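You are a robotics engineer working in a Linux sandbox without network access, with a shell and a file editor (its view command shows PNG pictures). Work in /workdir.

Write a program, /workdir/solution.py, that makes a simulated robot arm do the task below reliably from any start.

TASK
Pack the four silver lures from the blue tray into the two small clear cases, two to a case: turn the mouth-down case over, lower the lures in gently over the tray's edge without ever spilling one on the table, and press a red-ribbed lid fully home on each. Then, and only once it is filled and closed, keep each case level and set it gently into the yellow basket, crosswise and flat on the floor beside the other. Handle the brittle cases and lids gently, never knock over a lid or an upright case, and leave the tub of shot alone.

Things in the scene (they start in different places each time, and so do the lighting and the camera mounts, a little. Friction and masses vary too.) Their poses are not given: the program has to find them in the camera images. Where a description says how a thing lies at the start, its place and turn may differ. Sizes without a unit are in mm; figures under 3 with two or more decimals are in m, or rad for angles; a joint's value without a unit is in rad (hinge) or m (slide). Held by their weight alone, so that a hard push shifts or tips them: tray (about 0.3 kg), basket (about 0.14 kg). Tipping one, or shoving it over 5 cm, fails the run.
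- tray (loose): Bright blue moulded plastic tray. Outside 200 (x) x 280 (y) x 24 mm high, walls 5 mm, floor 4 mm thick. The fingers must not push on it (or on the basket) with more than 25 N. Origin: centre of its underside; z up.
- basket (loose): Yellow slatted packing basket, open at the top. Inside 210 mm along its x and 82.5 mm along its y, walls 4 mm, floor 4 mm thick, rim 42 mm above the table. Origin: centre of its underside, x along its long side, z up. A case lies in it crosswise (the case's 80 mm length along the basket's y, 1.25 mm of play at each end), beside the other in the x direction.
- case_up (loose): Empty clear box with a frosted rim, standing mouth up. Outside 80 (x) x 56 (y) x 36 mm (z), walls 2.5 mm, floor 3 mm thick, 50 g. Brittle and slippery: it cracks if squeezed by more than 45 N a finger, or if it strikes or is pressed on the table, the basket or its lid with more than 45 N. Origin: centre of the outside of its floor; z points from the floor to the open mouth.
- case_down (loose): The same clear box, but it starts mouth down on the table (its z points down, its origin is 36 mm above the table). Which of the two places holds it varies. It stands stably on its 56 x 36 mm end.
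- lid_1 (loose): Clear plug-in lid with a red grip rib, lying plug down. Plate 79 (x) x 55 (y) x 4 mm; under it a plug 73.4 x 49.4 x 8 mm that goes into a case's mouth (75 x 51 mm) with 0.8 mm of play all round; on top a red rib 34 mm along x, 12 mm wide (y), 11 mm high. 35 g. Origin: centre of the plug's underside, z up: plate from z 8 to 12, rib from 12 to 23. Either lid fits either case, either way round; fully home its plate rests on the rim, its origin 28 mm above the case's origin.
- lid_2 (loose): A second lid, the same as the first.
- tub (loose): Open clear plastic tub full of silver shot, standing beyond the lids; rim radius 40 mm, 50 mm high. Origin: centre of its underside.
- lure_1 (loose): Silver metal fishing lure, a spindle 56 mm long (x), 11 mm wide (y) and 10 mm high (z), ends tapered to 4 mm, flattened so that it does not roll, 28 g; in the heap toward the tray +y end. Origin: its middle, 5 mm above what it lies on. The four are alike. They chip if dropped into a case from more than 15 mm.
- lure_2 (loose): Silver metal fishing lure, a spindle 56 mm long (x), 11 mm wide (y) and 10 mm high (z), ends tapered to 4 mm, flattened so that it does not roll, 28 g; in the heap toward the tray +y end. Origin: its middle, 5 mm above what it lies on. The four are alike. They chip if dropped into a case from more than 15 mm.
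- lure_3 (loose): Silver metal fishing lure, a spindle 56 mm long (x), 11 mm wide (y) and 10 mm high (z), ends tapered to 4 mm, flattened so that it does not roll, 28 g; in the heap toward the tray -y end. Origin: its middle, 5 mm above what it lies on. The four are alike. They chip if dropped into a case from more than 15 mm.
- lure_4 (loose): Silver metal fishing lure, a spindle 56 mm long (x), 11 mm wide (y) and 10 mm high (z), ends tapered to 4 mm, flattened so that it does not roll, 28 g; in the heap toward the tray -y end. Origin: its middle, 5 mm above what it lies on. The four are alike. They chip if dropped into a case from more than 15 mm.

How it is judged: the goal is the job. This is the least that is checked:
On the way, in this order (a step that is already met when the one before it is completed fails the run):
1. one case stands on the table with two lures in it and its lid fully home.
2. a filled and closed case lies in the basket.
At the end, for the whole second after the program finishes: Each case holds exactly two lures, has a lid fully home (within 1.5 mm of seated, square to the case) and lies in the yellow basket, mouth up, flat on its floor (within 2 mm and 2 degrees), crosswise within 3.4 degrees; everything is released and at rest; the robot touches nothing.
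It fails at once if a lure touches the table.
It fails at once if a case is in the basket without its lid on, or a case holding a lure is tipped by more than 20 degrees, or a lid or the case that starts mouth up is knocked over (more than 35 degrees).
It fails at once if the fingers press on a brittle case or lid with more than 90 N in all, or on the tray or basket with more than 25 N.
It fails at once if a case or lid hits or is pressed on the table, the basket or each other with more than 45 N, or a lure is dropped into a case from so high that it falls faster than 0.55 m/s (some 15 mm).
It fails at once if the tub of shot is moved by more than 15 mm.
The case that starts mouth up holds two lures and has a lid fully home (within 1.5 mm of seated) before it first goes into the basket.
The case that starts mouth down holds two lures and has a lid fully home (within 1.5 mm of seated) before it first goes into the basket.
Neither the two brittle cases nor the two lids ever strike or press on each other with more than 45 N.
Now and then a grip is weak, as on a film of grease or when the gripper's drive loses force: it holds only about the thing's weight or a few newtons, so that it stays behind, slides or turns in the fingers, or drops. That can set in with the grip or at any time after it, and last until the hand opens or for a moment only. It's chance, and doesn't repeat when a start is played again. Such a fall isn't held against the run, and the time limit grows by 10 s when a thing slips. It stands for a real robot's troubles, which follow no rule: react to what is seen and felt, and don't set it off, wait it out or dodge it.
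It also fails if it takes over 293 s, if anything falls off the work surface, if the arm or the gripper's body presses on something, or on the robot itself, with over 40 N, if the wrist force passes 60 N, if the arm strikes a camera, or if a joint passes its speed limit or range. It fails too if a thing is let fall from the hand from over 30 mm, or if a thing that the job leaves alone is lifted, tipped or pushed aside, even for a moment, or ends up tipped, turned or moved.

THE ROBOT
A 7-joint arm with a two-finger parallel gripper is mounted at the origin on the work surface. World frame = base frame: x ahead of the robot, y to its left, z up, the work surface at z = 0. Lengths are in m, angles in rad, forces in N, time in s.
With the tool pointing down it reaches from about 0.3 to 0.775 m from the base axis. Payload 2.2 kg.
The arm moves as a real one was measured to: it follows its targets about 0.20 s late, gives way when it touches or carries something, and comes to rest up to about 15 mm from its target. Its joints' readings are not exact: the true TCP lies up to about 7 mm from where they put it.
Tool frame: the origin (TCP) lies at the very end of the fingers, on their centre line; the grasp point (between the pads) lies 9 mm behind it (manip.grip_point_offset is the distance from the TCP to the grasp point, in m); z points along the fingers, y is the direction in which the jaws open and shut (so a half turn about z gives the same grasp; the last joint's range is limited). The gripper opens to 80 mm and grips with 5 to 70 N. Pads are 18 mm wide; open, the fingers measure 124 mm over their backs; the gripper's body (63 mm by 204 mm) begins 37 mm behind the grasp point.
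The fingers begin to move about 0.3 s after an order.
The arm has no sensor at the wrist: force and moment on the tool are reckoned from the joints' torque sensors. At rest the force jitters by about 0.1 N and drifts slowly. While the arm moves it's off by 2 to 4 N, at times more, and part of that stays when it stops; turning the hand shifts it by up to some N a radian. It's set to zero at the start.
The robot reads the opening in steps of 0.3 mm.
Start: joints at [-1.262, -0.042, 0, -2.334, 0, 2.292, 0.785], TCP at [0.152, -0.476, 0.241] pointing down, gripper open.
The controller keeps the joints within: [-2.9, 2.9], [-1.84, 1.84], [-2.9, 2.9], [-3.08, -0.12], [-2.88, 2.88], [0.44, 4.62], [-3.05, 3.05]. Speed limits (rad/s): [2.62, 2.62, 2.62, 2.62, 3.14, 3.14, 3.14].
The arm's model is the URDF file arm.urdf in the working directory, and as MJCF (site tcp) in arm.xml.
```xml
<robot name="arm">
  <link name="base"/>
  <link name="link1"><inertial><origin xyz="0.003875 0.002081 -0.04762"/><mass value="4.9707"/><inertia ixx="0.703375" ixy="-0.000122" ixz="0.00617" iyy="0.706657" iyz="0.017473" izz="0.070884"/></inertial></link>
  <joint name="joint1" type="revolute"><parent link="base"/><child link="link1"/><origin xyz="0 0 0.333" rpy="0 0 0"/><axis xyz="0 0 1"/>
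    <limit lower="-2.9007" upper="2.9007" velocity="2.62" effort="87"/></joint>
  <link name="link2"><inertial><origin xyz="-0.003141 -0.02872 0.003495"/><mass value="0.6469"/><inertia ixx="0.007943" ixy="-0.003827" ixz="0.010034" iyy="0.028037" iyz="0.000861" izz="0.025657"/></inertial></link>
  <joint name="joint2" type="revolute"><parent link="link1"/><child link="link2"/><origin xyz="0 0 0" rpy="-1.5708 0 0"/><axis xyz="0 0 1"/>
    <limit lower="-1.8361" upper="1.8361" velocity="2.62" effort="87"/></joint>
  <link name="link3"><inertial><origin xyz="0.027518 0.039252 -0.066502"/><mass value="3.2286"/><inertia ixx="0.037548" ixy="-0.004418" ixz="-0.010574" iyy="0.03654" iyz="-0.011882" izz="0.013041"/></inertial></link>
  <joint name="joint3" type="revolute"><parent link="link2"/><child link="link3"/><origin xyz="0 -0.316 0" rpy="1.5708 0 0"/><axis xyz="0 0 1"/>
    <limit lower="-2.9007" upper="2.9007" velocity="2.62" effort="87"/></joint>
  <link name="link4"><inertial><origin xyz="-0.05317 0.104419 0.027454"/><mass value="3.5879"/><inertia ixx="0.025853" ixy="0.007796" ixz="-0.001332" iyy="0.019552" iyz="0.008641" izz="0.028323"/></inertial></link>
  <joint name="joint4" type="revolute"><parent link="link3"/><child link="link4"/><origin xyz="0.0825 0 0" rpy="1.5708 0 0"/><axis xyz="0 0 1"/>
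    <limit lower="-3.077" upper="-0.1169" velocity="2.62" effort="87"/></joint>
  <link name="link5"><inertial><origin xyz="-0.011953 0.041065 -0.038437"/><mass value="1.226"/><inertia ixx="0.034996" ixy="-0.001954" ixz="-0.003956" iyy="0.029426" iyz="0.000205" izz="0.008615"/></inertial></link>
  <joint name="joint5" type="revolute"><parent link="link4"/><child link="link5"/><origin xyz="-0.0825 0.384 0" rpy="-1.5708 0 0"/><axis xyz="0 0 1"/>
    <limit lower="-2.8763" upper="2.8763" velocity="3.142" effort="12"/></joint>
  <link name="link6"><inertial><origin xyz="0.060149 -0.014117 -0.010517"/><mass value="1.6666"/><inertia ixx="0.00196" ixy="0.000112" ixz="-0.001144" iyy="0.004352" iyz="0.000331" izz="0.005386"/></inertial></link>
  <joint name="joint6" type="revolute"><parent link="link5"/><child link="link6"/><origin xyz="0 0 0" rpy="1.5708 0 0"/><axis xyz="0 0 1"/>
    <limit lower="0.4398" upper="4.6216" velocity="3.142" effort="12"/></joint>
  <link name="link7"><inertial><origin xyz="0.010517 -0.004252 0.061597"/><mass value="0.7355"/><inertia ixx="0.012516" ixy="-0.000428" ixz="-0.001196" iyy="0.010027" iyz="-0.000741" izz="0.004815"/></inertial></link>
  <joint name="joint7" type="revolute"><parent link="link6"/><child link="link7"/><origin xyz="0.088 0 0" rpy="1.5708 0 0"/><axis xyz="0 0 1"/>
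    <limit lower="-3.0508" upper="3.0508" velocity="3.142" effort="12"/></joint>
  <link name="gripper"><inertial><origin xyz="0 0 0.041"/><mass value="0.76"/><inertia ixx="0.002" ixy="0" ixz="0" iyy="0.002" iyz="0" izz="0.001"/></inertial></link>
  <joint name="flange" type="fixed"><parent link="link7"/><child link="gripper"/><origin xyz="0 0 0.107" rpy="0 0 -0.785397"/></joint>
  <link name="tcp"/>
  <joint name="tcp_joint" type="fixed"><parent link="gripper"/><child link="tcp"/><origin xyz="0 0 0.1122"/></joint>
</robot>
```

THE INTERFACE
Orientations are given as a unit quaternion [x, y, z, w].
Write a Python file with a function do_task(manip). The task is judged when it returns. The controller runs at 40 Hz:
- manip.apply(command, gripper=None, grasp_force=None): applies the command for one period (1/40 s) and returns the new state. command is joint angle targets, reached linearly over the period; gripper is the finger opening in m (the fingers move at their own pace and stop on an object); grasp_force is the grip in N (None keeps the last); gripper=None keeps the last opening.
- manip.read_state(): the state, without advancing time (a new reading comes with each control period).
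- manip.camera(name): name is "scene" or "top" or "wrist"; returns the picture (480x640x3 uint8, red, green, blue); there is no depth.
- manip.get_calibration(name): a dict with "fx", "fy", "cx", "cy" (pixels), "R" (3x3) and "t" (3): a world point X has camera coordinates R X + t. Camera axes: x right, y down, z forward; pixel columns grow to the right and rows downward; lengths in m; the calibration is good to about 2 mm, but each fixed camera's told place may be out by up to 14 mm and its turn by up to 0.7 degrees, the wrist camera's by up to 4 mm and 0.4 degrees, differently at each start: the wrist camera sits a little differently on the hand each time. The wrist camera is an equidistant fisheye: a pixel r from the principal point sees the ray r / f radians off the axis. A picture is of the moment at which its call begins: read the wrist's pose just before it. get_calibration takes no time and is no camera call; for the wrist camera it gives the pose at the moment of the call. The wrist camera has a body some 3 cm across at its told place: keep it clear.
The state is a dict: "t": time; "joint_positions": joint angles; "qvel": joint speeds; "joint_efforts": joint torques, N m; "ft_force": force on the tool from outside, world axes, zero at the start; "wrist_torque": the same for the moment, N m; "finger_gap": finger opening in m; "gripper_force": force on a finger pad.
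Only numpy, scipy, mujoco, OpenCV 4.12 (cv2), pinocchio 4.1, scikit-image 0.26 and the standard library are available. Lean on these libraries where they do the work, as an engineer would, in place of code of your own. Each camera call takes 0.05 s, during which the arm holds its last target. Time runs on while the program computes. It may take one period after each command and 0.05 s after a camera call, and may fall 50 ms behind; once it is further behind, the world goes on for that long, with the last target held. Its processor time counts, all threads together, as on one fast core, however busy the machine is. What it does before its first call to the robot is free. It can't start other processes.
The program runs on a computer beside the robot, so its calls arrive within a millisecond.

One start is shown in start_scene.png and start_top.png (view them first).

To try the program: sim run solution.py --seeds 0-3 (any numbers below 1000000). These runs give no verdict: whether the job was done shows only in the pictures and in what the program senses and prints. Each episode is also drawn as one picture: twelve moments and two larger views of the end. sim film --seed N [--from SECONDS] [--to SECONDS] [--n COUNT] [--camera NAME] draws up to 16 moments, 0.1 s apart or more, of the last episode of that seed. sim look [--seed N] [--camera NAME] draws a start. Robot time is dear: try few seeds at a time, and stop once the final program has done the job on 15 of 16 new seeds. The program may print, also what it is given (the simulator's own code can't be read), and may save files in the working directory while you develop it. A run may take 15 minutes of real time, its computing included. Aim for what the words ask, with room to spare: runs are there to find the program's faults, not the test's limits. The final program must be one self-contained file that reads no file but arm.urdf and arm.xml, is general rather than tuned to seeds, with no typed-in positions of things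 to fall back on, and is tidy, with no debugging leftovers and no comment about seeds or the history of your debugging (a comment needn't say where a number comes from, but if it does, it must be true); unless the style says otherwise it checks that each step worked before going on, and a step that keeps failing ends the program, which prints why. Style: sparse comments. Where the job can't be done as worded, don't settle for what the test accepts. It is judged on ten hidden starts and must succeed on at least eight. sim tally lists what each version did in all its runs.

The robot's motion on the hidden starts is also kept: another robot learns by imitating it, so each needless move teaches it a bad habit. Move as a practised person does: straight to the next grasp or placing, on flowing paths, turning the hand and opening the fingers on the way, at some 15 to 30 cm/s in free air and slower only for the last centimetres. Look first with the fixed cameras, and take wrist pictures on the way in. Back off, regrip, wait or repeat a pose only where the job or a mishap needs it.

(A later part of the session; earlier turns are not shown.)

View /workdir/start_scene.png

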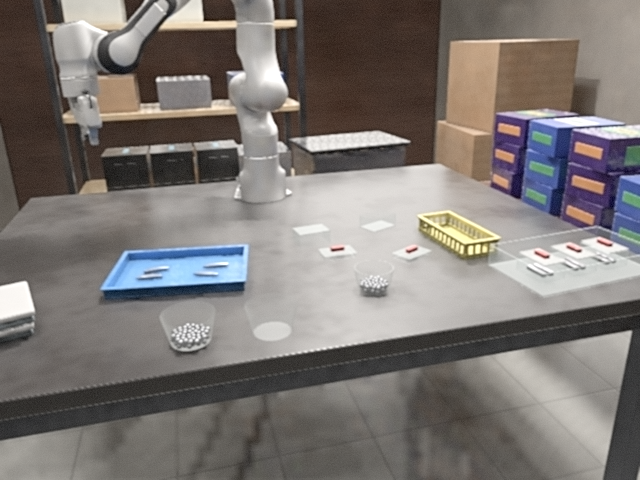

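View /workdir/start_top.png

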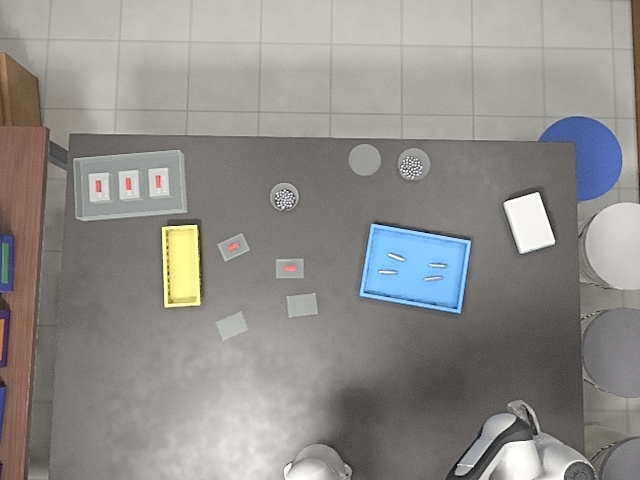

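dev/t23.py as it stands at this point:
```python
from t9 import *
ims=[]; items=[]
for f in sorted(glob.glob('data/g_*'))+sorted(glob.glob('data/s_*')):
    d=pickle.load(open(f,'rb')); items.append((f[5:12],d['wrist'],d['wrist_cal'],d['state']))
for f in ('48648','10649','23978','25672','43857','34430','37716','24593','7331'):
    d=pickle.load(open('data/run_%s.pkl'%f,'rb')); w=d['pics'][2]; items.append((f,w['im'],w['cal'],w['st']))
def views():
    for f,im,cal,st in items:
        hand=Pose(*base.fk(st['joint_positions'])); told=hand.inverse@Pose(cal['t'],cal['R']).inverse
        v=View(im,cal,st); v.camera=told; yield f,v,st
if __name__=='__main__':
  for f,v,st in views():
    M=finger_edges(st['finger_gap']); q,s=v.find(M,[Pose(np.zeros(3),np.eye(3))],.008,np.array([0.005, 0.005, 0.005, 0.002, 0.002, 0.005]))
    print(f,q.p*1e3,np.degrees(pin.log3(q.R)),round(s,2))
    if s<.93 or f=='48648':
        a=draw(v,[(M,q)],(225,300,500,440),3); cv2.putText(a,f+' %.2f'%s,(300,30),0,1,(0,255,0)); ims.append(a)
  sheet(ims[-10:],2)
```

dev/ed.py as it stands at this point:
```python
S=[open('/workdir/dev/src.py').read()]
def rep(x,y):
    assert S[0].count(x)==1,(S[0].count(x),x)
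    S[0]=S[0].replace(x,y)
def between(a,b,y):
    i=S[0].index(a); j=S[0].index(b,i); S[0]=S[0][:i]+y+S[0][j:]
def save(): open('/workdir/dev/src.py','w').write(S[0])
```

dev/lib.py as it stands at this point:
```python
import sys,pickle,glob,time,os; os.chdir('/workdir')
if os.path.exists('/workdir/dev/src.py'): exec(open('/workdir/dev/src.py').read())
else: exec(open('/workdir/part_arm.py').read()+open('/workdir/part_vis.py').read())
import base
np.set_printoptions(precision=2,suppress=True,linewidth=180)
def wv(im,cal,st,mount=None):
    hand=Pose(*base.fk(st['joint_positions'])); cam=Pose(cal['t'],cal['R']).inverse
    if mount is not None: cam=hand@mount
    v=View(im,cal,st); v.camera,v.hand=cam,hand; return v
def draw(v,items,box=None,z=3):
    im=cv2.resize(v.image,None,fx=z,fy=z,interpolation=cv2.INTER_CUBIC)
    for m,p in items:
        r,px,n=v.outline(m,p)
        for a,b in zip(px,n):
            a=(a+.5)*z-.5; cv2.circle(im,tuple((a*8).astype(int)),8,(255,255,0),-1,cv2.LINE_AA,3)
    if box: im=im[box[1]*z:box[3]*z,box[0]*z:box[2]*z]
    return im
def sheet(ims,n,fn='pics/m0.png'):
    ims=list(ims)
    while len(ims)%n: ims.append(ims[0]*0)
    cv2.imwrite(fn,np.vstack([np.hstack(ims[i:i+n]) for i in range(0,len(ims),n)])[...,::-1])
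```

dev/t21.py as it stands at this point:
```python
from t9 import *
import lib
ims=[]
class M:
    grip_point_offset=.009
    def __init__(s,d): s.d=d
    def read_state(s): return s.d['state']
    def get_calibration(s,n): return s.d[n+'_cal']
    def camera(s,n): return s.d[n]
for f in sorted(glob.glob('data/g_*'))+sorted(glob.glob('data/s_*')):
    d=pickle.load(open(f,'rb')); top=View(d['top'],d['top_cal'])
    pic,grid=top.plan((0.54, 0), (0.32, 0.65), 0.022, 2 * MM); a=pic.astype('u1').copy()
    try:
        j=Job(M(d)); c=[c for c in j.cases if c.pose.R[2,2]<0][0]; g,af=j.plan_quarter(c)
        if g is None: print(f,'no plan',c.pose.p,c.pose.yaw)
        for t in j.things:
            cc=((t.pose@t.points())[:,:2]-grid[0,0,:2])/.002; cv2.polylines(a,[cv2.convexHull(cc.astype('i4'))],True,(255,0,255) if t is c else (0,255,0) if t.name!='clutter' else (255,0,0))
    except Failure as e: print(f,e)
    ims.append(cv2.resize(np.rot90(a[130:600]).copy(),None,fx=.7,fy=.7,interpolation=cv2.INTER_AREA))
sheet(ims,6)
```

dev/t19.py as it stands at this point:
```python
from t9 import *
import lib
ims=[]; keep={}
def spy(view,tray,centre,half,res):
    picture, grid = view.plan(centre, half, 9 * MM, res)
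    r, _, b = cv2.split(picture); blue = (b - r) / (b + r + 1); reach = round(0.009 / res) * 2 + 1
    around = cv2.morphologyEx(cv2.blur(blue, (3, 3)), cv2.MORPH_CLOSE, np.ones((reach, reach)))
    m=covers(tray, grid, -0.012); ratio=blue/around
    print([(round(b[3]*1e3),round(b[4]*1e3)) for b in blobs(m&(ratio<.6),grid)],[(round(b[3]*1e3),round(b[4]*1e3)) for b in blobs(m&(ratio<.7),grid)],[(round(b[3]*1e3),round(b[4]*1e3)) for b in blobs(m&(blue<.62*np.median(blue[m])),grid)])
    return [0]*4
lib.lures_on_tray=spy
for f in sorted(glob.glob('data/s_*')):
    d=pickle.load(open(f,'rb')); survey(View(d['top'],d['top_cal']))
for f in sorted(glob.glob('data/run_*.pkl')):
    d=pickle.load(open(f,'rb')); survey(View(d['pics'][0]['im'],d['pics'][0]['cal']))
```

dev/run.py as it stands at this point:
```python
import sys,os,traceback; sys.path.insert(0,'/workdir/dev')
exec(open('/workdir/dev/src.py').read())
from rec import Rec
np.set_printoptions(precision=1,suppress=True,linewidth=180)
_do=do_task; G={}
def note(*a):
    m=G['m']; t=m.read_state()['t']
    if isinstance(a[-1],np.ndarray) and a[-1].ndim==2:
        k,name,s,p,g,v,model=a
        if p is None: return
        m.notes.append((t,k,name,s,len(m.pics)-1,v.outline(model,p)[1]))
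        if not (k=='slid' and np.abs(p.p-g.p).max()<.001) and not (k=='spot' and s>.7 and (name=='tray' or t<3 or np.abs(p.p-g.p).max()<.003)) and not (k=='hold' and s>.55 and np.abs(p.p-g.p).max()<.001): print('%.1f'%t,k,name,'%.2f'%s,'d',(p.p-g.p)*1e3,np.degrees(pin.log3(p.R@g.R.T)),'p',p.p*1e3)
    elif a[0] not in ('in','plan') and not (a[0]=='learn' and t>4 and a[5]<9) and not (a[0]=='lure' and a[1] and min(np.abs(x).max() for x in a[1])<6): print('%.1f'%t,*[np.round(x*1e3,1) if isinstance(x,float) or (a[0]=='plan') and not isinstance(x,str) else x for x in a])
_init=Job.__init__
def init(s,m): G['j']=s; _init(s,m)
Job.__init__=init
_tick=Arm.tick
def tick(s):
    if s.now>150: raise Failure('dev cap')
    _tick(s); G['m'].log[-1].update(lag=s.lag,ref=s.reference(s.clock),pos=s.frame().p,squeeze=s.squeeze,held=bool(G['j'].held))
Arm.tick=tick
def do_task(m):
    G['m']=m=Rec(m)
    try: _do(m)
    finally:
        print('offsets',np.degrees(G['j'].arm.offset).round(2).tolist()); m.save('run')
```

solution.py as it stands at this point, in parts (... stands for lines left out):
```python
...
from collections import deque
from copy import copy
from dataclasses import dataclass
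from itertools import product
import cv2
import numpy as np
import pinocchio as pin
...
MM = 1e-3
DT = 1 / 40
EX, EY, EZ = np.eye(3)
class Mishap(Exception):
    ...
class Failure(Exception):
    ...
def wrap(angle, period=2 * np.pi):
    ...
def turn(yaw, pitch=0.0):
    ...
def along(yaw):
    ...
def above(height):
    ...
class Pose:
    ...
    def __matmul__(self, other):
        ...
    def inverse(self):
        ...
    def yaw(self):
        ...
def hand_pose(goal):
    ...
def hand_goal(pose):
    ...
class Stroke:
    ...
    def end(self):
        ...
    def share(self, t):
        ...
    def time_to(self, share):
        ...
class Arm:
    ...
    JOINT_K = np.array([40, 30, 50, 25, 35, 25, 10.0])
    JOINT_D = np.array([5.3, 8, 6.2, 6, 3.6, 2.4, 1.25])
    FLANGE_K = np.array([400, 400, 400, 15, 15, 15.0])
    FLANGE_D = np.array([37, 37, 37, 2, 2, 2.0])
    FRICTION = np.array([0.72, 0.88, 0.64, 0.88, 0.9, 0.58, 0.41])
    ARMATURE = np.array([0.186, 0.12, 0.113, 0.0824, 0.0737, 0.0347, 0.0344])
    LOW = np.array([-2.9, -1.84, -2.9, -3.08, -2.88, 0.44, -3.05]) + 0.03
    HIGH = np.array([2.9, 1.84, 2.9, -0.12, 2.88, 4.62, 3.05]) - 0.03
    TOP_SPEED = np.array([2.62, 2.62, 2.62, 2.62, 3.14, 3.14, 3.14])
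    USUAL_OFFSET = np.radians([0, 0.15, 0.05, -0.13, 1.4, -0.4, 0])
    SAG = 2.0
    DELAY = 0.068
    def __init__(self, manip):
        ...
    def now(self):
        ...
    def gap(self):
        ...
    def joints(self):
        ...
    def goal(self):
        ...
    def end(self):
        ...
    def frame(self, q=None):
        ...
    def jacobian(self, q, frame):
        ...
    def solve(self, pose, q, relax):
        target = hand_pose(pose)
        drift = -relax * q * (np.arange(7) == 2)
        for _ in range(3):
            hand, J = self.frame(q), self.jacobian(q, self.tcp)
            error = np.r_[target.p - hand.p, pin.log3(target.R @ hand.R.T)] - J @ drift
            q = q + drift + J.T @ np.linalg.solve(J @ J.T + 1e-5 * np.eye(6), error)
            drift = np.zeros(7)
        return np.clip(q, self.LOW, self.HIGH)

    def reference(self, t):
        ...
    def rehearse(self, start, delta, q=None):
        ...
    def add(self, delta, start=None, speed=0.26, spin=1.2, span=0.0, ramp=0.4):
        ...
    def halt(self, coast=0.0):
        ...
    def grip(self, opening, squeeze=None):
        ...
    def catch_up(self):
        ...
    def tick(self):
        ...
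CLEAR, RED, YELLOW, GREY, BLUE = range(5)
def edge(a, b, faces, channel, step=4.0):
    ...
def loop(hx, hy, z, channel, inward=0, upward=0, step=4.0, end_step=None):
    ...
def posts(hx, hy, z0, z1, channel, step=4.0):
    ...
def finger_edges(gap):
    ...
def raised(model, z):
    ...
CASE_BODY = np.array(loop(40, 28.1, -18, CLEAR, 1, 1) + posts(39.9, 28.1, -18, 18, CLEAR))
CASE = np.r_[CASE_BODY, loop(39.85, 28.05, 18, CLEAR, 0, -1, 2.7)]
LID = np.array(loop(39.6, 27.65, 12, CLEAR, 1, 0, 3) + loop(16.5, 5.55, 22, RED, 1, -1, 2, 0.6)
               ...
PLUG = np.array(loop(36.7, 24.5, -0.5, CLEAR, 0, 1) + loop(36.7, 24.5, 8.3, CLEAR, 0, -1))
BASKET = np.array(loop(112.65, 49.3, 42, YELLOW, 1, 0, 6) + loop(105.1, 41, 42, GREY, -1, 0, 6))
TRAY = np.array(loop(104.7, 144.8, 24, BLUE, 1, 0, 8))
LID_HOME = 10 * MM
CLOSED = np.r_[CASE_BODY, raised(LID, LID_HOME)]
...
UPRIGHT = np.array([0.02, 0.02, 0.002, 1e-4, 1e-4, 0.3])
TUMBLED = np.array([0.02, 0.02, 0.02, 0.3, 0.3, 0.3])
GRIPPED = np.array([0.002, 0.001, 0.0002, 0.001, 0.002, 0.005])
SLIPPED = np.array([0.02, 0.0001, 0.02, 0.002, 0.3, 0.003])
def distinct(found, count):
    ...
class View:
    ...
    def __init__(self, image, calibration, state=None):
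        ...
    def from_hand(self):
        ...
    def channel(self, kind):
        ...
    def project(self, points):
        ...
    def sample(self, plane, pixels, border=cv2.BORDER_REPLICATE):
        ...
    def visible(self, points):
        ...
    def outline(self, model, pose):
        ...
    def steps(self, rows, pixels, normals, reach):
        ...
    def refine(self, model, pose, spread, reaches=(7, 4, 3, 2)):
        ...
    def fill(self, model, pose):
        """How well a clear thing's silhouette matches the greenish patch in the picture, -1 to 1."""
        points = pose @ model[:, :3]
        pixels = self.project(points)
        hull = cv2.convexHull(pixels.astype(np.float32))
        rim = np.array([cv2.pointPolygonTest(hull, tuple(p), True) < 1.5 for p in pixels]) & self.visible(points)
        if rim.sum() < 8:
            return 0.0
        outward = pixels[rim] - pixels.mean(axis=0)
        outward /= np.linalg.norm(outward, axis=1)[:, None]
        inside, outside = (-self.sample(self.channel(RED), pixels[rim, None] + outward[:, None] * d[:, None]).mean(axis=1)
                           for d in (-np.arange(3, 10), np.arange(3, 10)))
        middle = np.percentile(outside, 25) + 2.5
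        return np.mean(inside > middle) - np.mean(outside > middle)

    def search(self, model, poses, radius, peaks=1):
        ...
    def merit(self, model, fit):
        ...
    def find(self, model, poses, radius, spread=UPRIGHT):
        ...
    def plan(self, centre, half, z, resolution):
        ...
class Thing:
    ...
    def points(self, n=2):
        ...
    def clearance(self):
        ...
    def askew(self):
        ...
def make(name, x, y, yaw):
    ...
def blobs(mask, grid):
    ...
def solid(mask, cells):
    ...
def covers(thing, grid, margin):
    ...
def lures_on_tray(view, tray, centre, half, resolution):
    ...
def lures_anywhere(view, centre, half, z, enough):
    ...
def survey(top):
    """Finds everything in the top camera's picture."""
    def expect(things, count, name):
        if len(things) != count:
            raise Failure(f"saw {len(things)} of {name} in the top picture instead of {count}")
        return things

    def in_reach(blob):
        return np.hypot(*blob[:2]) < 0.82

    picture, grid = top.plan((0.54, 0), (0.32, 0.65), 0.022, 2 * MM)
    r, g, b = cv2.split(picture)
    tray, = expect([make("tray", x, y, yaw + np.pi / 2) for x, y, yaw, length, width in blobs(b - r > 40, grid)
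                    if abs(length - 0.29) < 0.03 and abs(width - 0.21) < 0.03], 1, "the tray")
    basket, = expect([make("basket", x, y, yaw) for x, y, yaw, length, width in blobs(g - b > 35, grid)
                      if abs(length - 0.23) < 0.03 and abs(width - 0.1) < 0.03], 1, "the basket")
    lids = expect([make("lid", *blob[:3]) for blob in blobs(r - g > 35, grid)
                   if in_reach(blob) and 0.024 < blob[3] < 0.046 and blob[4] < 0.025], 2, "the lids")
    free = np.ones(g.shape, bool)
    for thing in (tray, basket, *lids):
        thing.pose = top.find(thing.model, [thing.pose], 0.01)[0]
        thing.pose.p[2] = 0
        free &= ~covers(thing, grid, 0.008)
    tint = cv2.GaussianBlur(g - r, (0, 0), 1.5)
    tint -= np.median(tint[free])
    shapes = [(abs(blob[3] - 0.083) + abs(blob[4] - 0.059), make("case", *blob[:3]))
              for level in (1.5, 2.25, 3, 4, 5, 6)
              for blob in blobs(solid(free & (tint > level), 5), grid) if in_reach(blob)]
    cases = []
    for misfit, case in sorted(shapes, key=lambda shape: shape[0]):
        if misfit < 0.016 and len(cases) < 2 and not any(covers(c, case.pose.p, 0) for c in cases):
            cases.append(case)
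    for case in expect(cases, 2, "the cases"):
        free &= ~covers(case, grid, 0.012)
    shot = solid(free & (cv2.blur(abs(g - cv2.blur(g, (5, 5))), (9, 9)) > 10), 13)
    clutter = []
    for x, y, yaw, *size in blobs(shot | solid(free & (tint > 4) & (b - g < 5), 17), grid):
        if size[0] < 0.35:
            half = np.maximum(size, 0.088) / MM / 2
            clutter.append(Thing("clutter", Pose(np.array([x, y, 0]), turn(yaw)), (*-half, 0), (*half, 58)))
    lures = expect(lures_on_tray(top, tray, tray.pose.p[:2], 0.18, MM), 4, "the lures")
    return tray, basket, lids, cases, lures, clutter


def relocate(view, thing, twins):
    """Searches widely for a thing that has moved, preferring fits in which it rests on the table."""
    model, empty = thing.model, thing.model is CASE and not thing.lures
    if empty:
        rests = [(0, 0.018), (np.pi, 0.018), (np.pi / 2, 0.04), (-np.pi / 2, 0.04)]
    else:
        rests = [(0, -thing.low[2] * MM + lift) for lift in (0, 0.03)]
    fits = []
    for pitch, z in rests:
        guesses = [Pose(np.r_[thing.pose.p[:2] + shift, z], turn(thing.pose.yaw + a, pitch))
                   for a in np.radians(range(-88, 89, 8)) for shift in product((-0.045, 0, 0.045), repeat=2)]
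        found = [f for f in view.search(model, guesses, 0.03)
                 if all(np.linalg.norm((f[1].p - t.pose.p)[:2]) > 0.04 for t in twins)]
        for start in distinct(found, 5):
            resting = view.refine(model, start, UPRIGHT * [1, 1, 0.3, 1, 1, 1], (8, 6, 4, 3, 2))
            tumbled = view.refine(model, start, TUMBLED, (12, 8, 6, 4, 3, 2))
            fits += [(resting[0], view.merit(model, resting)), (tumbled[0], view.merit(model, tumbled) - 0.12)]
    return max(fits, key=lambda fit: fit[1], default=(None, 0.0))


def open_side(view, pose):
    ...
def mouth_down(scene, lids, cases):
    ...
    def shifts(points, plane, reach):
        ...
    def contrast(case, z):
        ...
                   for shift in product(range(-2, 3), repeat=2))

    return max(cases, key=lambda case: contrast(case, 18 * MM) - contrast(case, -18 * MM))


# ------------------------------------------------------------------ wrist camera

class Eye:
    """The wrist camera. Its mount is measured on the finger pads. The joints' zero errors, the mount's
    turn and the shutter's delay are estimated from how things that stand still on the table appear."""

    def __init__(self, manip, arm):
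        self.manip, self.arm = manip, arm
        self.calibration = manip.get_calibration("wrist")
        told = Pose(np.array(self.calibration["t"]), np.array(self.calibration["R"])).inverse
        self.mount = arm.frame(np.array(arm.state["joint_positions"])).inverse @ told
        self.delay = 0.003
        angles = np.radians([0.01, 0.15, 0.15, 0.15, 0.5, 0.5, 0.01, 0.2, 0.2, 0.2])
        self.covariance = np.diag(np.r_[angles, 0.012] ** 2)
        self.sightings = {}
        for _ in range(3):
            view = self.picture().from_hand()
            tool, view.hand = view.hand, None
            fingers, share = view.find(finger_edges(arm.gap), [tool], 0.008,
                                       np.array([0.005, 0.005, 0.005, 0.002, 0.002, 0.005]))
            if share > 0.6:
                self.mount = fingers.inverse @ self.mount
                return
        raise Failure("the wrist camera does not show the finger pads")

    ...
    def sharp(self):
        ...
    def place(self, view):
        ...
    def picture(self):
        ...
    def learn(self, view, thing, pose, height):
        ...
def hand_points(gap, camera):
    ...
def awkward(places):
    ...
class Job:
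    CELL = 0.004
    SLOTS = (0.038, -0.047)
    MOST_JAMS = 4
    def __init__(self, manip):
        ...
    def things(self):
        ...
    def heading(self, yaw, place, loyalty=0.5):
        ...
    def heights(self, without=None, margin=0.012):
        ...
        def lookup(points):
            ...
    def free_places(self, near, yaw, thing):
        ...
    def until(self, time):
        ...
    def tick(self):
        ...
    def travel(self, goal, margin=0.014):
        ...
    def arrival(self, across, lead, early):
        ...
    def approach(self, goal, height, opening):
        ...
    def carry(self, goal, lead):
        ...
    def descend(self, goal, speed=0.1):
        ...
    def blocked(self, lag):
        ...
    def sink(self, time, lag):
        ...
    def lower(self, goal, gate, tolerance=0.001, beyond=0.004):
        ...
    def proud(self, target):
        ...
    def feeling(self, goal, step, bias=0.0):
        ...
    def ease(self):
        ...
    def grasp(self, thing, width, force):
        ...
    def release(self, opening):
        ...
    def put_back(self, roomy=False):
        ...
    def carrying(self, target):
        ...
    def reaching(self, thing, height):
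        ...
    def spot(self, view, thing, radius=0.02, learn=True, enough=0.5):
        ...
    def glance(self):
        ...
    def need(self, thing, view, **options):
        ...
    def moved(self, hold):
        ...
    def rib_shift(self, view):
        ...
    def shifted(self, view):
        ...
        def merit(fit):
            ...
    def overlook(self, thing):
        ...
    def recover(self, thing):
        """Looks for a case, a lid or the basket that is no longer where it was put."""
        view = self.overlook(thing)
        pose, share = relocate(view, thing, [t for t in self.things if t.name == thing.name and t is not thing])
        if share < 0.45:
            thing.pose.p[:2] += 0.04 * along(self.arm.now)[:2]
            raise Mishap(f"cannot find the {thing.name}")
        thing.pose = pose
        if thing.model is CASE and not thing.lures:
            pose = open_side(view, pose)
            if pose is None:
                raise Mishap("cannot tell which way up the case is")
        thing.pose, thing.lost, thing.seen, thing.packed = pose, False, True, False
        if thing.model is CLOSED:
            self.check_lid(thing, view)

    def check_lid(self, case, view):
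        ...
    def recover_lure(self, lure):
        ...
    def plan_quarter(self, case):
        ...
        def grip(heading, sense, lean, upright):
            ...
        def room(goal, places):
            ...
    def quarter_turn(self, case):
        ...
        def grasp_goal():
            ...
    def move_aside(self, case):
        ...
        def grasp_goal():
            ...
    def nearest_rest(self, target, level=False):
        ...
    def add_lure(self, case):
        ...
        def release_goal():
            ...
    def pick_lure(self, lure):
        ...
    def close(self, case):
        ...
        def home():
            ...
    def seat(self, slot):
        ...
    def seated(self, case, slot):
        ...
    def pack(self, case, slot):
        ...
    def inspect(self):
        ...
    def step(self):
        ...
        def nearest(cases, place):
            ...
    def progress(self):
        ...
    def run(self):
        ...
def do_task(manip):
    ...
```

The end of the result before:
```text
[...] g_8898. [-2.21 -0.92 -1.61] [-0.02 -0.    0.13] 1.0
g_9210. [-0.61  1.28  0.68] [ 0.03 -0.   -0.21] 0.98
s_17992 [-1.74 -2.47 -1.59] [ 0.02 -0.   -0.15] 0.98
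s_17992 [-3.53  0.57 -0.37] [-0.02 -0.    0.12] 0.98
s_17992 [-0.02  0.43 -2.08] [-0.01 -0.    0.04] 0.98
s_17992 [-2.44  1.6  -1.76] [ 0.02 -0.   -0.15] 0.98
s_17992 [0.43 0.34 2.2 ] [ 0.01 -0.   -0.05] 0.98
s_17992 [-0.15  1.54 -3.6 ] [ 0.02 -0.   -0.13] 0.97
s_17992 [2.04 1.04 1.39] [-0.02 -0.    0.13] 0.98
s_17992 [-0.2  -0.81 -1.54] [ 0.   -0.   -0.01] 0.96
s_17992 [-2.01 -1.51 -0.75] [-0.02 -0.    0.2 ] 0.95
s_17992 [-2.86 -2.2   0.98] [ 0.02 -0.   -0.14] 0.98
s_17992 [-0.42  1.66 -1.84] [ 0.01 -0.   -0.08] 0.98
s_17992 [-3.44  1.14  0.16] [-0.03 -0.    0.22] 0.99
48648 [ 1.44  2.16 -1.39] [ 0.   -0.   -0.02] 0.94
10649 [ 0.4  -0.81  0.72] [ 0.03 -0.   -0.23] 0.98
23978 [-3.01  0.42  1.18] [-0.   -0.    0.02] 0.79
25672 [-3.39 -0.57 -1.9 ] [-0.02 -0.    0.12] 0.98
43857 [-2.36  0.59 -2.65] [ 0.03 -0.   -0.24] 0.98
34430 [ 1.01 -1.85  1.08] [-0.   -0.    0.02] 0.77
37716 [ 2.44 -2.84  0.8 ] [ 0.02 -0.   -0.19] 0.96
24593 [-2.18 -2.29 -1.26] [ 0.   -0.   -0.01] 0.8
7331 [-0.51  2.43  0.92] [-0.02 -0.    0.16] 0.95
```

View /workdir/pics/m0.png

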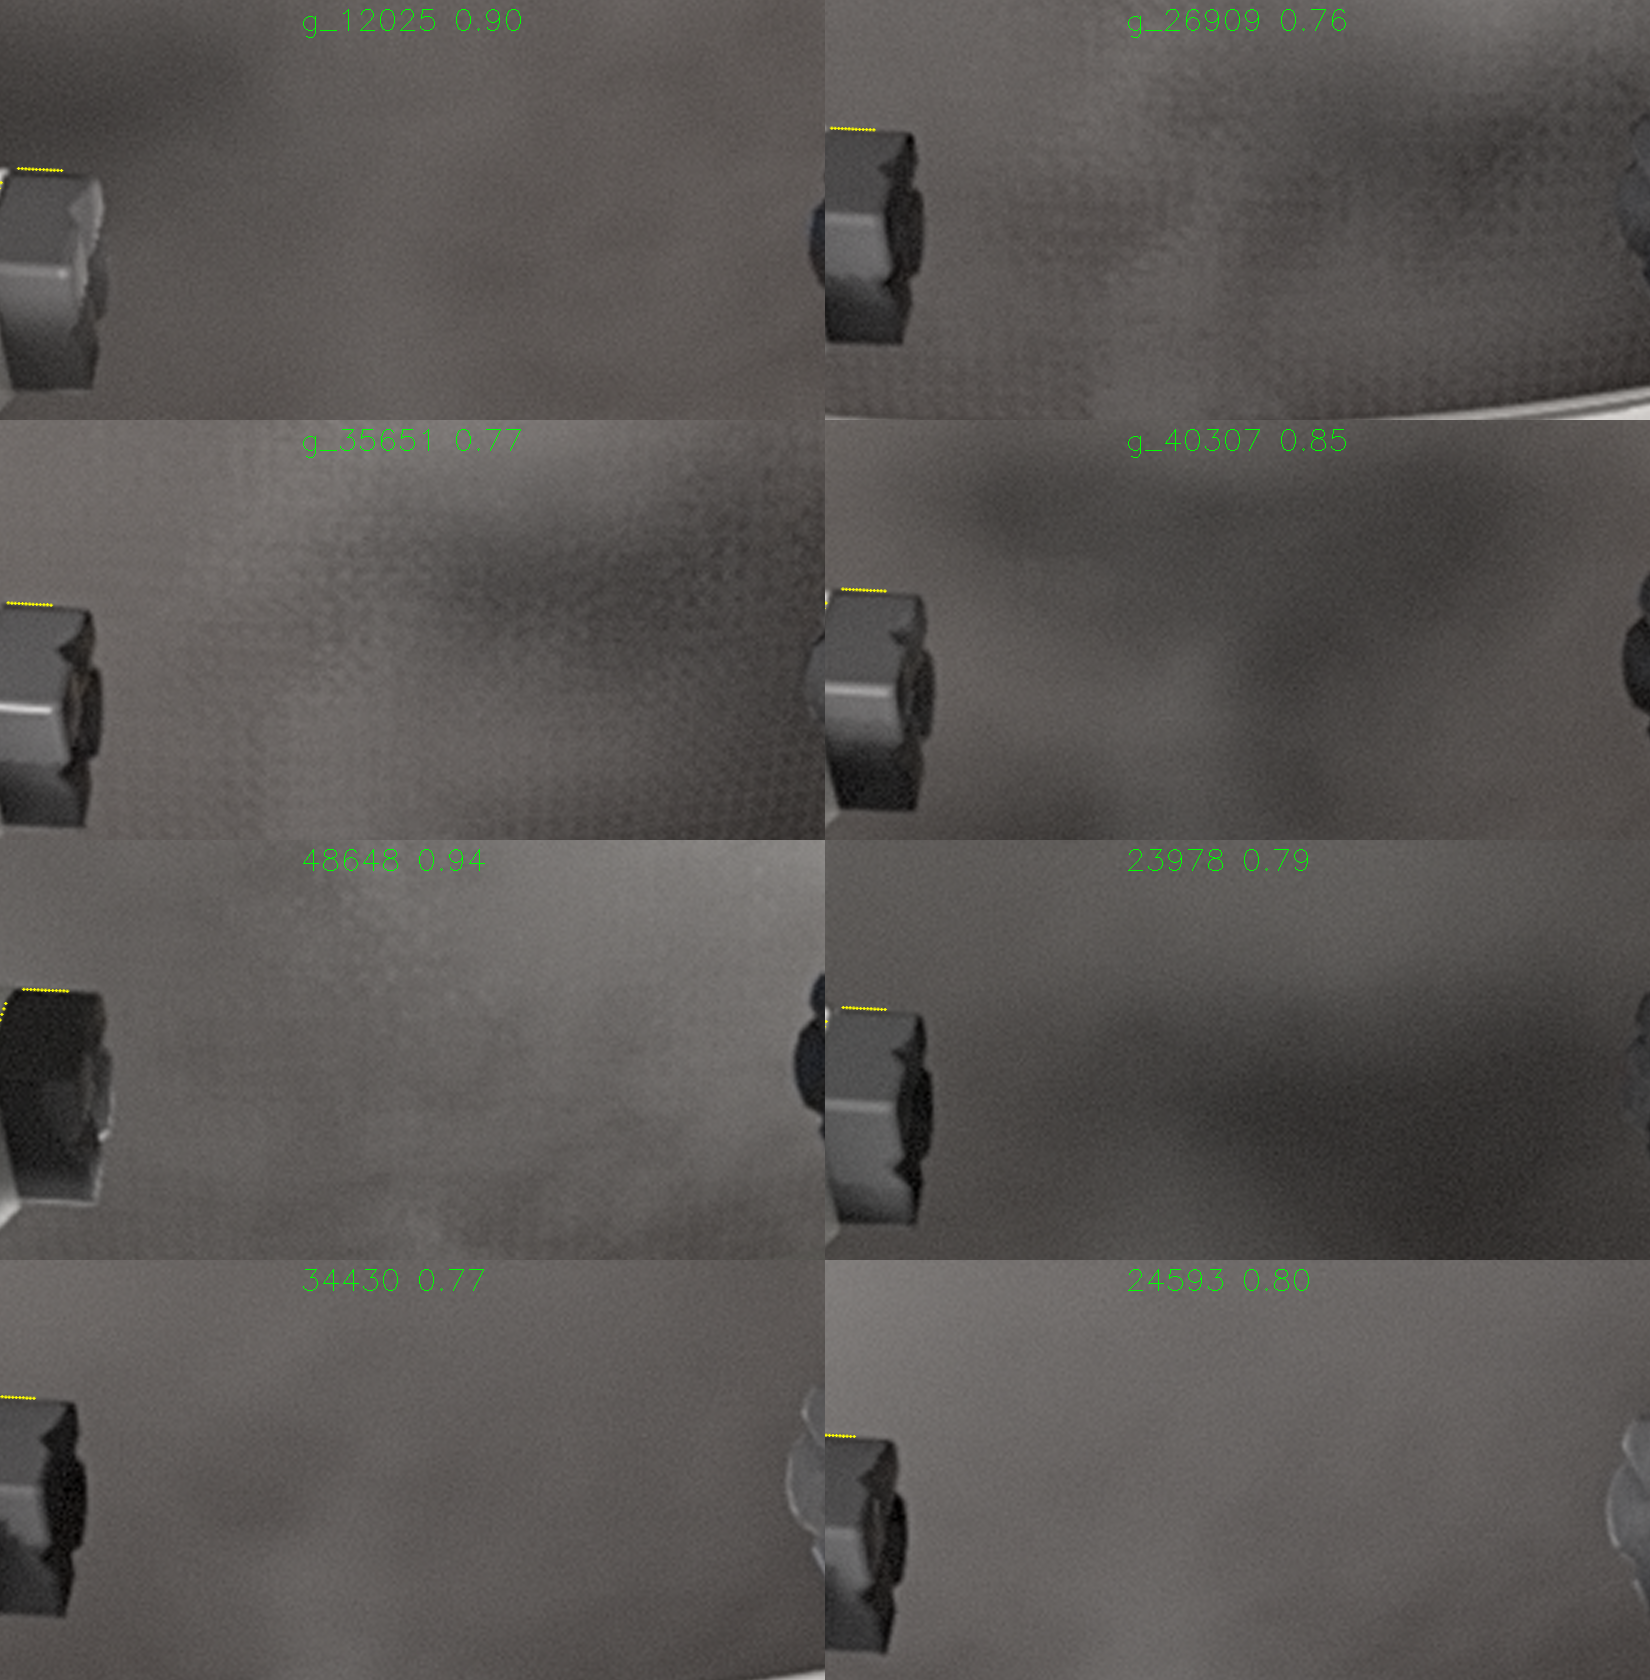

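```bash
cd /workdir/dev; cat > t24.py <<'E'
from t23 import *
for f,v,st in views():
    if f not in('48648','34430','7331','g_26909'): continue
    M=finger_edges(st['finger_gap']); q,s=v.find(M,[Pose(np.zeros(3),np.eye(3))],.008,np.array([0.005, 0.005, 0.005, 0.002, 0.002, 0.005]))
    for b in ((165,325,275,435),(480,310,590,420)):
        a=draw(v,[(M,q)],b,4); cv2.putText(a,f+' %.2f'%s,(10,30),0,1,(0,255,0)); ims.append(a)
    rows,px,n=v.outline(M,q); st_=v.steps(rows,px,n,10); m=abs(rows[:,5])>.9
    for sg in(1,-1): print(f,sg,st_[m&(rows[:,1]*sg>0)].mean(0).round())
sheet(ims,4)
E
python3 t24.py
```

View /workdir/pics/m0.png

```text
g_26909 1 [ -0.   1.   1.   2.   2.   2.   1.   5.  26.  65.  85.  61.  20.  -3.  -8.  -7.  -5.  -5.  -9. -23. -56.]
g_26909 -1 [-1. -1. -1. -2. -0.  4.  9. 13. 25. 53. 69. 52. 22.  7.  4.  4.  3.  2.  2.  3.  3.]
48648 1 [30. 17.  4. -1. -2. -1.  0.  1.  3.  8. 11.  8.  4.  1.  1.  1.  0.  0.  0.  0.  0.]
48648 -1 [ 0.  1.  2.  3.  4.  4.  2.  3. 12. 28. 37. 27. 10. -0. -2. -1. -1. -0.  0.  0. -0.]
34430 1 [ -0.   1.   1.   2.   3.   4.  -0.  -4.  17.  70. 100.  70.  20.  -7. -12. -10.  -8.  -9. -13. -24. -46.]
34430 -1 [-3. -2.  0.  3.  7. 12. 17. 18. 21. 37. 49. 41. 24. 14. 12. 10.  6.  4.  4.  5.  7.]
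7331 1 [  0.   2.   2.   2.   2.   3.   3.   7.  24.  55.  72.  55.  19.  -7. -15. -14. -10.  -8.  -9. -15. -32.]
7331 -1 [ 0. -0. -0.  0.  1.  3.  7. 15. 25. 36. 44. 39. 23.  9.  5.  7. 10.  9.  8.  9. 12.]
```

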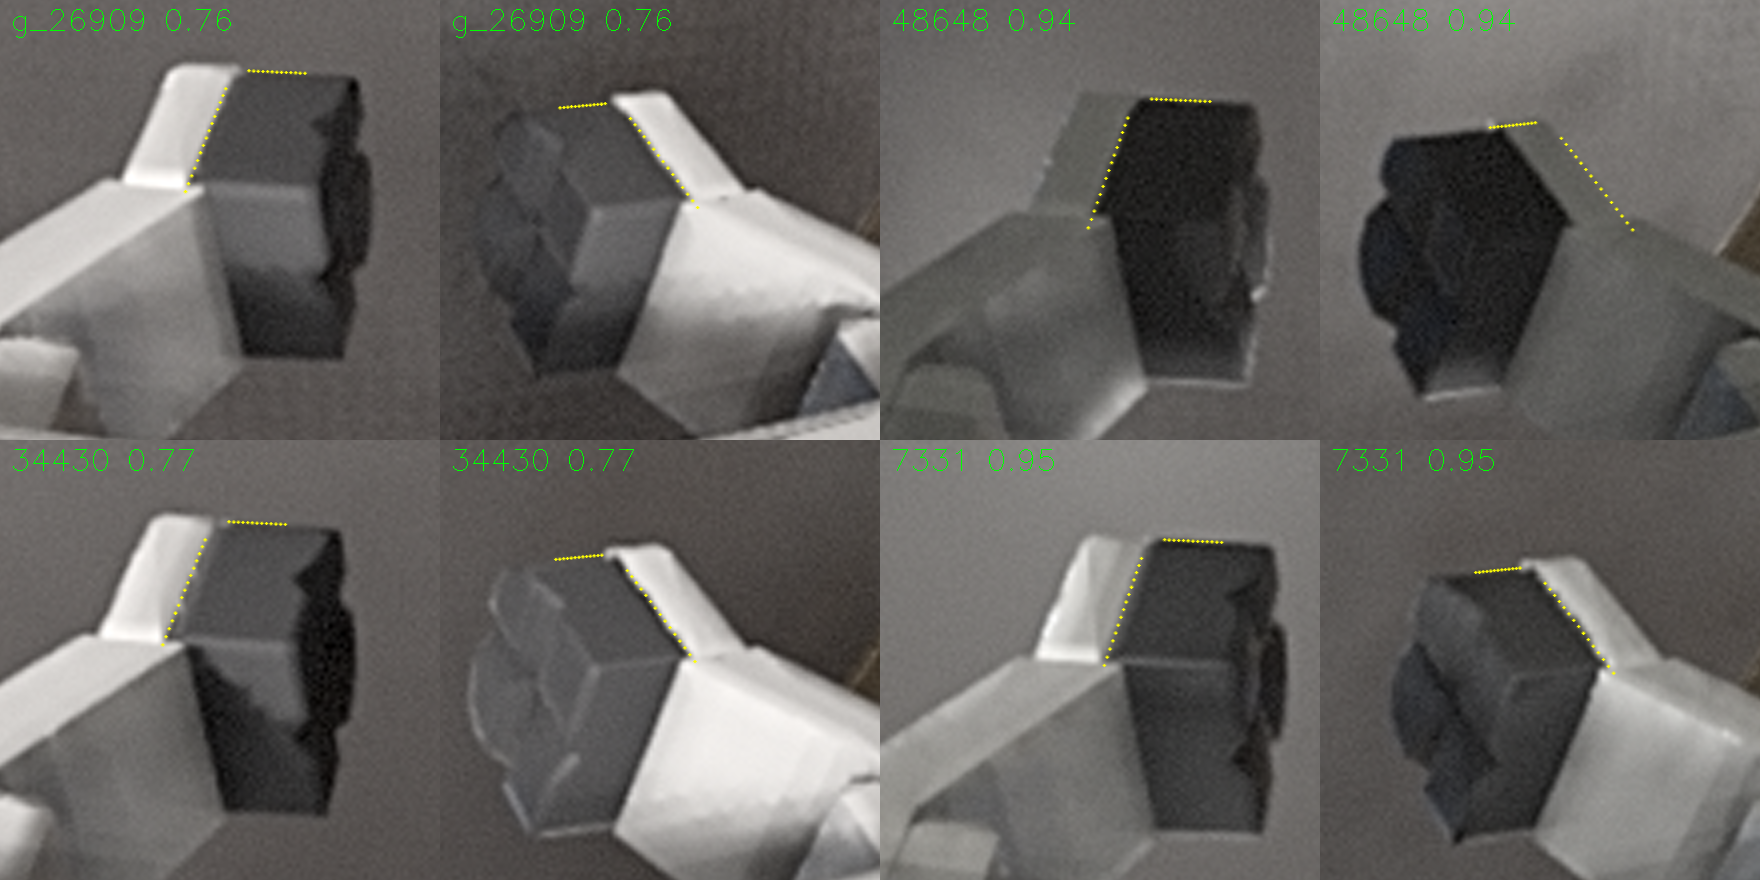

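```bash
cd /workdir/dev; python3 - <<'E'
from ed import *
between("        for _ in range(3):\n            view = self.picture()","    @property\n    def sharp","""        self.mount = find_pads(self.picture().from_hand(), arm.gap).inverse @ self.mount

""")
rep('''class Eye:''','''def find_pads(view, gap):
    """Where the finger pads appear in the tool frame. Their sides are the strongest edges near them."""
    model, view.hand = finger_edges(gap), None
    spread = np.array([0.005, 0.005, 0.005, 0.002, 0.002, 0.005])
    fits = [view.find(model, [Pose(z * MM * EZ, np.eye(3))], 0.008, spread) for z in (-4, -2, 0, 2, 4)]
    pose, share = max(fits, key=lambda fit: np.mean(np.sqrt(np.maximum(
        0, view.steps(*view.outline(model, fit[0]), 0)))))
    if share < 0.55:
        raise Failure("the wrist camera does not show the finger pads")
    return pose


class Eye:''')
between("    tint -= np.median(tint[free])","    clutter = []\n","""    tint -= np.median(tint[free])
    speckled = cv2.blur(abs(g - cv2.blur(g, (5, 5))), (9, 9)) > 10
    shapes = [make("case", *blob[:3]) for level in (1.5, 2.25, 3, 4, 5, 6)
              for blob in blobs(solid(free & (tint > level), 5), grid)
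              if in_reach(blob) and abs(blob[3] - 0.083) + abs(blob[4] - 0.059) < 0.016]

    def likeness(case):
        near = np.all(abs(grid[..., :2] - case.pose.p[:2]) < 0.06, axis=-1)
        inside, around = (covers(case, grid[near], margin) for margin in (0, 0.008))
        contrast = tint[near][inside].mean() - tint[near][around & ~inside].mean()
        return contrast * (speckled[near][covers(case, grid[near], -0.015)].mean() < 0.4)

    cases = []
    for score, case in sorted(((likeness(case), case) for case in shapes), key=lambda pair: -pair[0]):
        note("likeness", round(float(score), 1), case.pose.p / MM)
        if score > 1.5 and len(cases) < 2 and not any(covers(c, case.pose.p, 0) for c in cases):
            cases.append(case)
    for case in expect(cases, 2, "the cases"):
        free &= ~covers(case, grid, 0.012)
""")
rep("blobs(shot | solid(","blobs(solid(free & speckled, 13) | solid(")
rep("""        pose, share = relocate(view, thing, [t for t in self.things if t.name == thing.name and t is not thing])
""","""        pose, share = relocate(view, thing, [t for t in self.things
                                             if t.name in (thing.name, "clutter") and t is not thing])
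""")
rep("def relocate(view, thing, twins):","def relocate(view, thing, others):")
rep("> 0.04 for t in twins)]","> 0.04 for t in others)]")
rep("""        inside, outside = (-self.sample(self.channel(RED), pixels[rim, None] + outward[:, None] * d[:, None]).mean(axis=1)
                           for d in (-np.arange(3, 10), np.arange(3, 10)))
""","""        reach = outward[:, None] * np.arange(3, 10)[:, None]
        inside, outside = (-self.sample(self.channel(RED), pixels[rim, None] + side * reach).mean(axis=1)
                           for side in (-1, 1))
""")
save()
E
cat > t25.py <<'E'
from t23 import *
import lib
for f,v,st in views():
    M=finger_edges(st['finger_gap']); q,s=v.find(M,[Pose(np.zeros(3),np.eye(3))],.008,np.array([0.005, 0.005, 0.005, 0.002, 0.002, 0.005]))
    p=find_pads(v,st['finger_gap'])
    if np.abs(p.p-q.p).max()>.0002: print(f,q.p*1e3,p.p*1e3)
L=[]
lib.note=lambda k,s,p:L.append((s,p))
tops=[(f,*(lambda d:(d['top'],d['top_cal']))(pickle.load(open(f,'rb')))) for f in sorted(glob.glob('data/[gs]_*'))]
tops+=[(f,*(lambda w:(w['im'],w['cal']))(pickle.load(open(f,'rb'))['pics'][0])) for f in sorted(glob.glob('data/run_*'))]
for f,im,cal in tops:
    L.clear(); t0=time.process_time(); r=survey(View(im,cal)); dt=time.process_time()-t0; K=[]
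    for s,p in L:
        if all(np.linalg.norm(p-k[1])>30 for k in K): K.append((s,p))
    print([k[0] for k in K],end=' ' )
print(dt)
E
python3 t25.py
```

```text
48648 [ 1.44  2.16 -1.39] [-1.82  0.77  2.79]
[4.1, 4.0, 0.0] [3.9, 3.8] [4.3, 4.1, 0.0] [4.5, 4.5] [3.6, 3.5] [3.9, 3.5] [3.7, 3.7] [4.5, 4.4, 0.0] [3.8, 3.8] [3.6, 3.3] [4.4, 4.1] [3.9, 3.6, 0.0] [4.5, 4.4, 0.0] [4.1, 4.0] [4.0, 3.8, 0.0] [4.3, 3.9, 0.0] [4.2, 3.5] [3.7, 3.5] [3.7, 3.5, 0.0] [4.3, 4.2, 0.0, -0.0] [5.3, 5.2, 0.0] [6.0, 5.8, 0.0] [3.7, 3.0, 0.0] [3.8, 3.5] [5.1, 5.0, 0.0] [4.4, 4.0, 0.0] [5.2, 5.2, 0.0] [4.4, 4.1] [4.5, 4.5, 0.0] [5.3, 5.0] [4.8, 4.8] [4.3, 4.1] [4.1, 3.9, 0.0] [4.7, 4.6] [5.5, 5.4, 0.0] [4.6, 4.2, 0.0] [4.5, 4.1, 0.0] [4.0, 3.9] [5.2, 4.9] [4.1, 4.0] [4.4, 4.0, 0.5, 0.0] [5.2, 4.7, 0.0] [4.6, 4.5, 0.0] [4.5, 4.2, 0.0] [4.0, 3.9] [4.1, 3.9, 0.0] [5.2, 4.9] [4.0, 3.6] [3.6, 3.4] [4.8, 4.7] [4.5, 4.1, 0.0] [5.5, 5.4, 0.0] [3.8, 3.7] [4.4, 4.1] [3.9, 3.9, 0.0] [4.0, 3.8] [4.3, 4.1, -5.3] [3.9, 3.9] [4.4, 4.4, 0.0] [5.3, 5.2, 0.0] [4.3, 4.1] [4.8, 4.8] [3.8, 3.4] [4.6, 4.2, 0.0] 0.17959932300000148
```

```bash
cd /workdir; (cd dev; python3 t21.py); sed -i "s/not in ('in','plan')/not in ('in','plan','likeness')/; s/t>4 and a\[5\]<9/a[5]<12/" dev/run.py; sim run dev/run.py --seeds 200,203-206 | cut -c1-150 | grep -v "drawn\|offsets" | head -150
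```

```text
seed 200: ran (71.98 s, 0.33 s of it while the program computed)
  peaks (forces smoothed over 0.04 s; joint_speed as a share of its limit): {'wrist_N': 10.09, 'joint_speed': 0.69}
  printed:
    7.1 set 1.1
    9.8 spot case 0.68 d [-0.4 -1.2  0. ] [-0.  0.  0.] p [421.   66.8  40. ]
    14.0 set -0.8
    49.4 proud -0.4 -0.2 [-0.9 -0.1 -1.9]
    55.3 hold lid 0.41 d [ 0.6  0.1 -0. ] [ 0.  0. -0.] p [ 0.3 -0.  13.8]
    55.4 slid lid 0.92 d [-0.4  0.1 -1.5] [-0.   0.6 -0. ] p [-0.7 -0.  12.4]
    55.4 proud -1.4 -0.4 [-0.5 -0.4 -1.6]
    56.8 spot case 0.94 d [-4.4 -1.3  0. ] [0.  0.  0.4] p [475.9 251.   17.8]
    61.4 proud 0.1 0.2 [-0.4 -0.2 -1.8]
    69.3 proud 0.8 0.9 [-0.4 -0.2 -1.6]
    70.6 final case 0.80 d [ 0.7  0.4 -1.7] [-0.   0.1 -0.3] p [486.6 442.9  20.9]
    70.6 final case 0.74 d [ 0.1  0.8 -0.2] [-0.   0.1 -0.1] p [570.5 440.7  22. ]
    saved /workdir/data/run_10649.pkl
seed 203: ran (71.24 s, 0.32 s of it while the program computed)
  peaks (forces smoothed over 0.04 s; joint_speed as a share of its limit): {'wrist_N': 8.07, 'joint_speed': 0.53}
  printed:
    3.5 spot case 0.53 d [ 4.2 -9.   1.1] [-0.  -0.  -1.2] p [474.4 266.7  19.1]
    3.9 spot case 0.59 d [  5.  -13.5   0.1] [ 0.  -0.  -1.1] p [475.2 262.1  18.1]
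    5.3 hold case 0.45 d [-0.3  0.  -0. ] [-0. -0. -0.] p [-16.7   0.    6.4]
    5.5 slid case 0.91 d [-8.1  0.   5. ] [-0.   0.6  0. ] p [-24.4   0.   11.4]
    7.9 set 0.4
    13.3 set 0.0
    47.7 proud -0.4 -0.2 [-0.9  0.  -1.8]
    54.2 proud -0.6 -0.5 [-0.6 -0.3 -2.1]
    60.3 proud 0.8 0.9 [-0.4 -0.2 -2. ]
    68.5 proud 0.6 0.7 [-0.3 -0.3 -1.8]
    69.8 final case 0.75 d [ 0.4  0.6 -0.6] [-0.   0.1 -0.5] p [582.2 463.8  22.5]
    69.8 final case 0.83 d [ 0.6  0.5 -1.5] [-0.   0.1  0. ] p [497.4 465.1  21.2]
    saved /workdir/data/run_48648.pkl
seed 204: ran (67.19 s, 0.42 s of it while the program computed)
  peaks (forces smoothed over 0.04 s; joint_speed as a share of its limit): {'wrist_N': 8.98, 'joint_speed': 0.59}
  printed:
    3.3 spot case 0.90 d [-10.2   9.6   1. ] [ 0.   0.  -0.4] p [454.8 205.   19. ]
    5.1 hold case 0.56 d [ 1.1 -0.   0. ] [-0.  0. -0.] p [-15.3  -0.    6.5]
    5.3 slid case 0.82 d [ 1.9 -0.   1.8] [ 0.   3.  -0.1] p [-14.5  -0.    8.2]
    7.5 set 0.7
    13.0 set 0.4
    44.1 proud -0.4 -0.2 [-1.1 -0.1 -1.9]
    50.7 proud -0.7 -0.5 [-0.6 -0.2 -2.1]
    56.8 proud 0.6 0.7 [-0.5 -0.2 -1.8]
    59.2 spot case 0.69 d [ 0.1  0.2 -0. ] [0.  0.  0.6] p [418.8  98.5  17.8]
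    64.5 proud 0.0 0.2 [-0.5 -0.1 -1.7]
    65.8 final case 0.65 d [ 0.5  0.9 -0.2] [-0.1  0.1 -0.3] p [497.  459.5  22.1]
    65.8 final case 0.69 d [0.6 0.5 0. ] [-0.   0.1 -1. ] p [581.7 454.3  22.8]
    saved /workdir/data/run_1923.pkl
seed 205: ran (68.04 s, 0.47 s of it while the program computed)
  peaks (forces smoothed over 0.04 s; joint_speed as a share of its limit): {'wrist_N': 8.32, 'joint_speed': 0.65}
  printed:
    7.7 set 0.4
    11.0 hold case 0.23 d [-0.2  0.4  0. ] [ 0. -0.  0.] p [-17.2   0.4   6.6]
    11.1 slid case 1.00 d [-4.4  0.  -0.3] [-0.  -4.8  0. ] p [-21.4   0.    6.3]
    13.4 set 0.2
    43.9 spot case 0.68 d [-0.3 -0.1 -0. ] [-0.  -0.  -0.2] p [430.2 255.8  18.3]
    45.3 proud -0.6 -0.5 [-0.7 -0.3 -1.6]
    52.4 proud -0.6 -0.5 [-1.  -0.3 -2.1]
    58.8 proud 1.1 1.2 [-0.4 -0.2 -1.7]
    65.3 proud -0.1 0.0 [-0.5 -0.1 -1.7]
    66.6 final case 0.74 d [ 1.2 -0.2 -0.9] [-0.   0.1 -1.4] p [568.4 440.1  21.9]
    66.6 final case 0.74 d [ 1.3  0.4 -1.1] [-0.   0.1 -0.2] p [483.8 449.4  21.2]
    saved /workdir/data/run_46095.pkl
seed 206: ran (71.94 s, 0.32 s of it while the program computed)
  peaks (forces smoothed over 0.04 s; joint_speed as a share of its limit): {'wrist_N': 9.16, 'joint_speed': 0.63}
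  printed:
    3.0 learn lid [ -3.2  -4.3   1.  -62.   19.4] 4.3 10.4 18 903.8
    3.0 spot lid 0.84 d [ 5.3 -3.4 -3.3] [ 0.  -0.   0.1] p [691.5  59.9  -3.3]
    3.7 spot case 0.93 d [-3.7 -3.4  1.1] [ 0.  -0.   1.7] p [604.7 273.9  19.1]
    7.8 set 0.5
    18.5 set -0.0
    37.0 spot case 0.84 d [-1.   5.8 -0.3] [ 0.  -0.  -0.2] p [429.1 139.1  17.7]
    49.6 proud -0.4 -0.2 [-0.9 -0.3 -1.9]
    55.3 spot case 0.65 d [-0.2 -1.5 -0. ] [-0.  -0.  -0.5] p [347.3 234.8  18.5]
    56.8 proud -0.7 -0.5 [-0.9 -0.4 -2. ]
    60.4 spot basket 0.86 d [ 1.5  9.5 -0.5] [ 0.  -0.  -0.1] p [452.9 394.   -0.5]
    62.6 proud 0.6 0.7 [-0.4 -0.3 -1.8]
    67.1 spot basket 0.65 d [-0.2 -0.1 -0.6] [-0.  0. -0.] p [452.4 393.8  -0.6]
    69.2 proud 0.5 0.6 [-0.5 -0.3 -1.7]
    70.6 final case 0.77 d [ 0.3  0.5 -0.9] [-0.1  0.1 -0.4] p [406.5 390.9  21.5]
    70.6 final case 0.74 d [-0.1  0.7 -0.1] [-0.   0.1 -0.6] p [490.8 398.2  22.1]
    saved /workdir/data/run_40400.pkl
5 run
```

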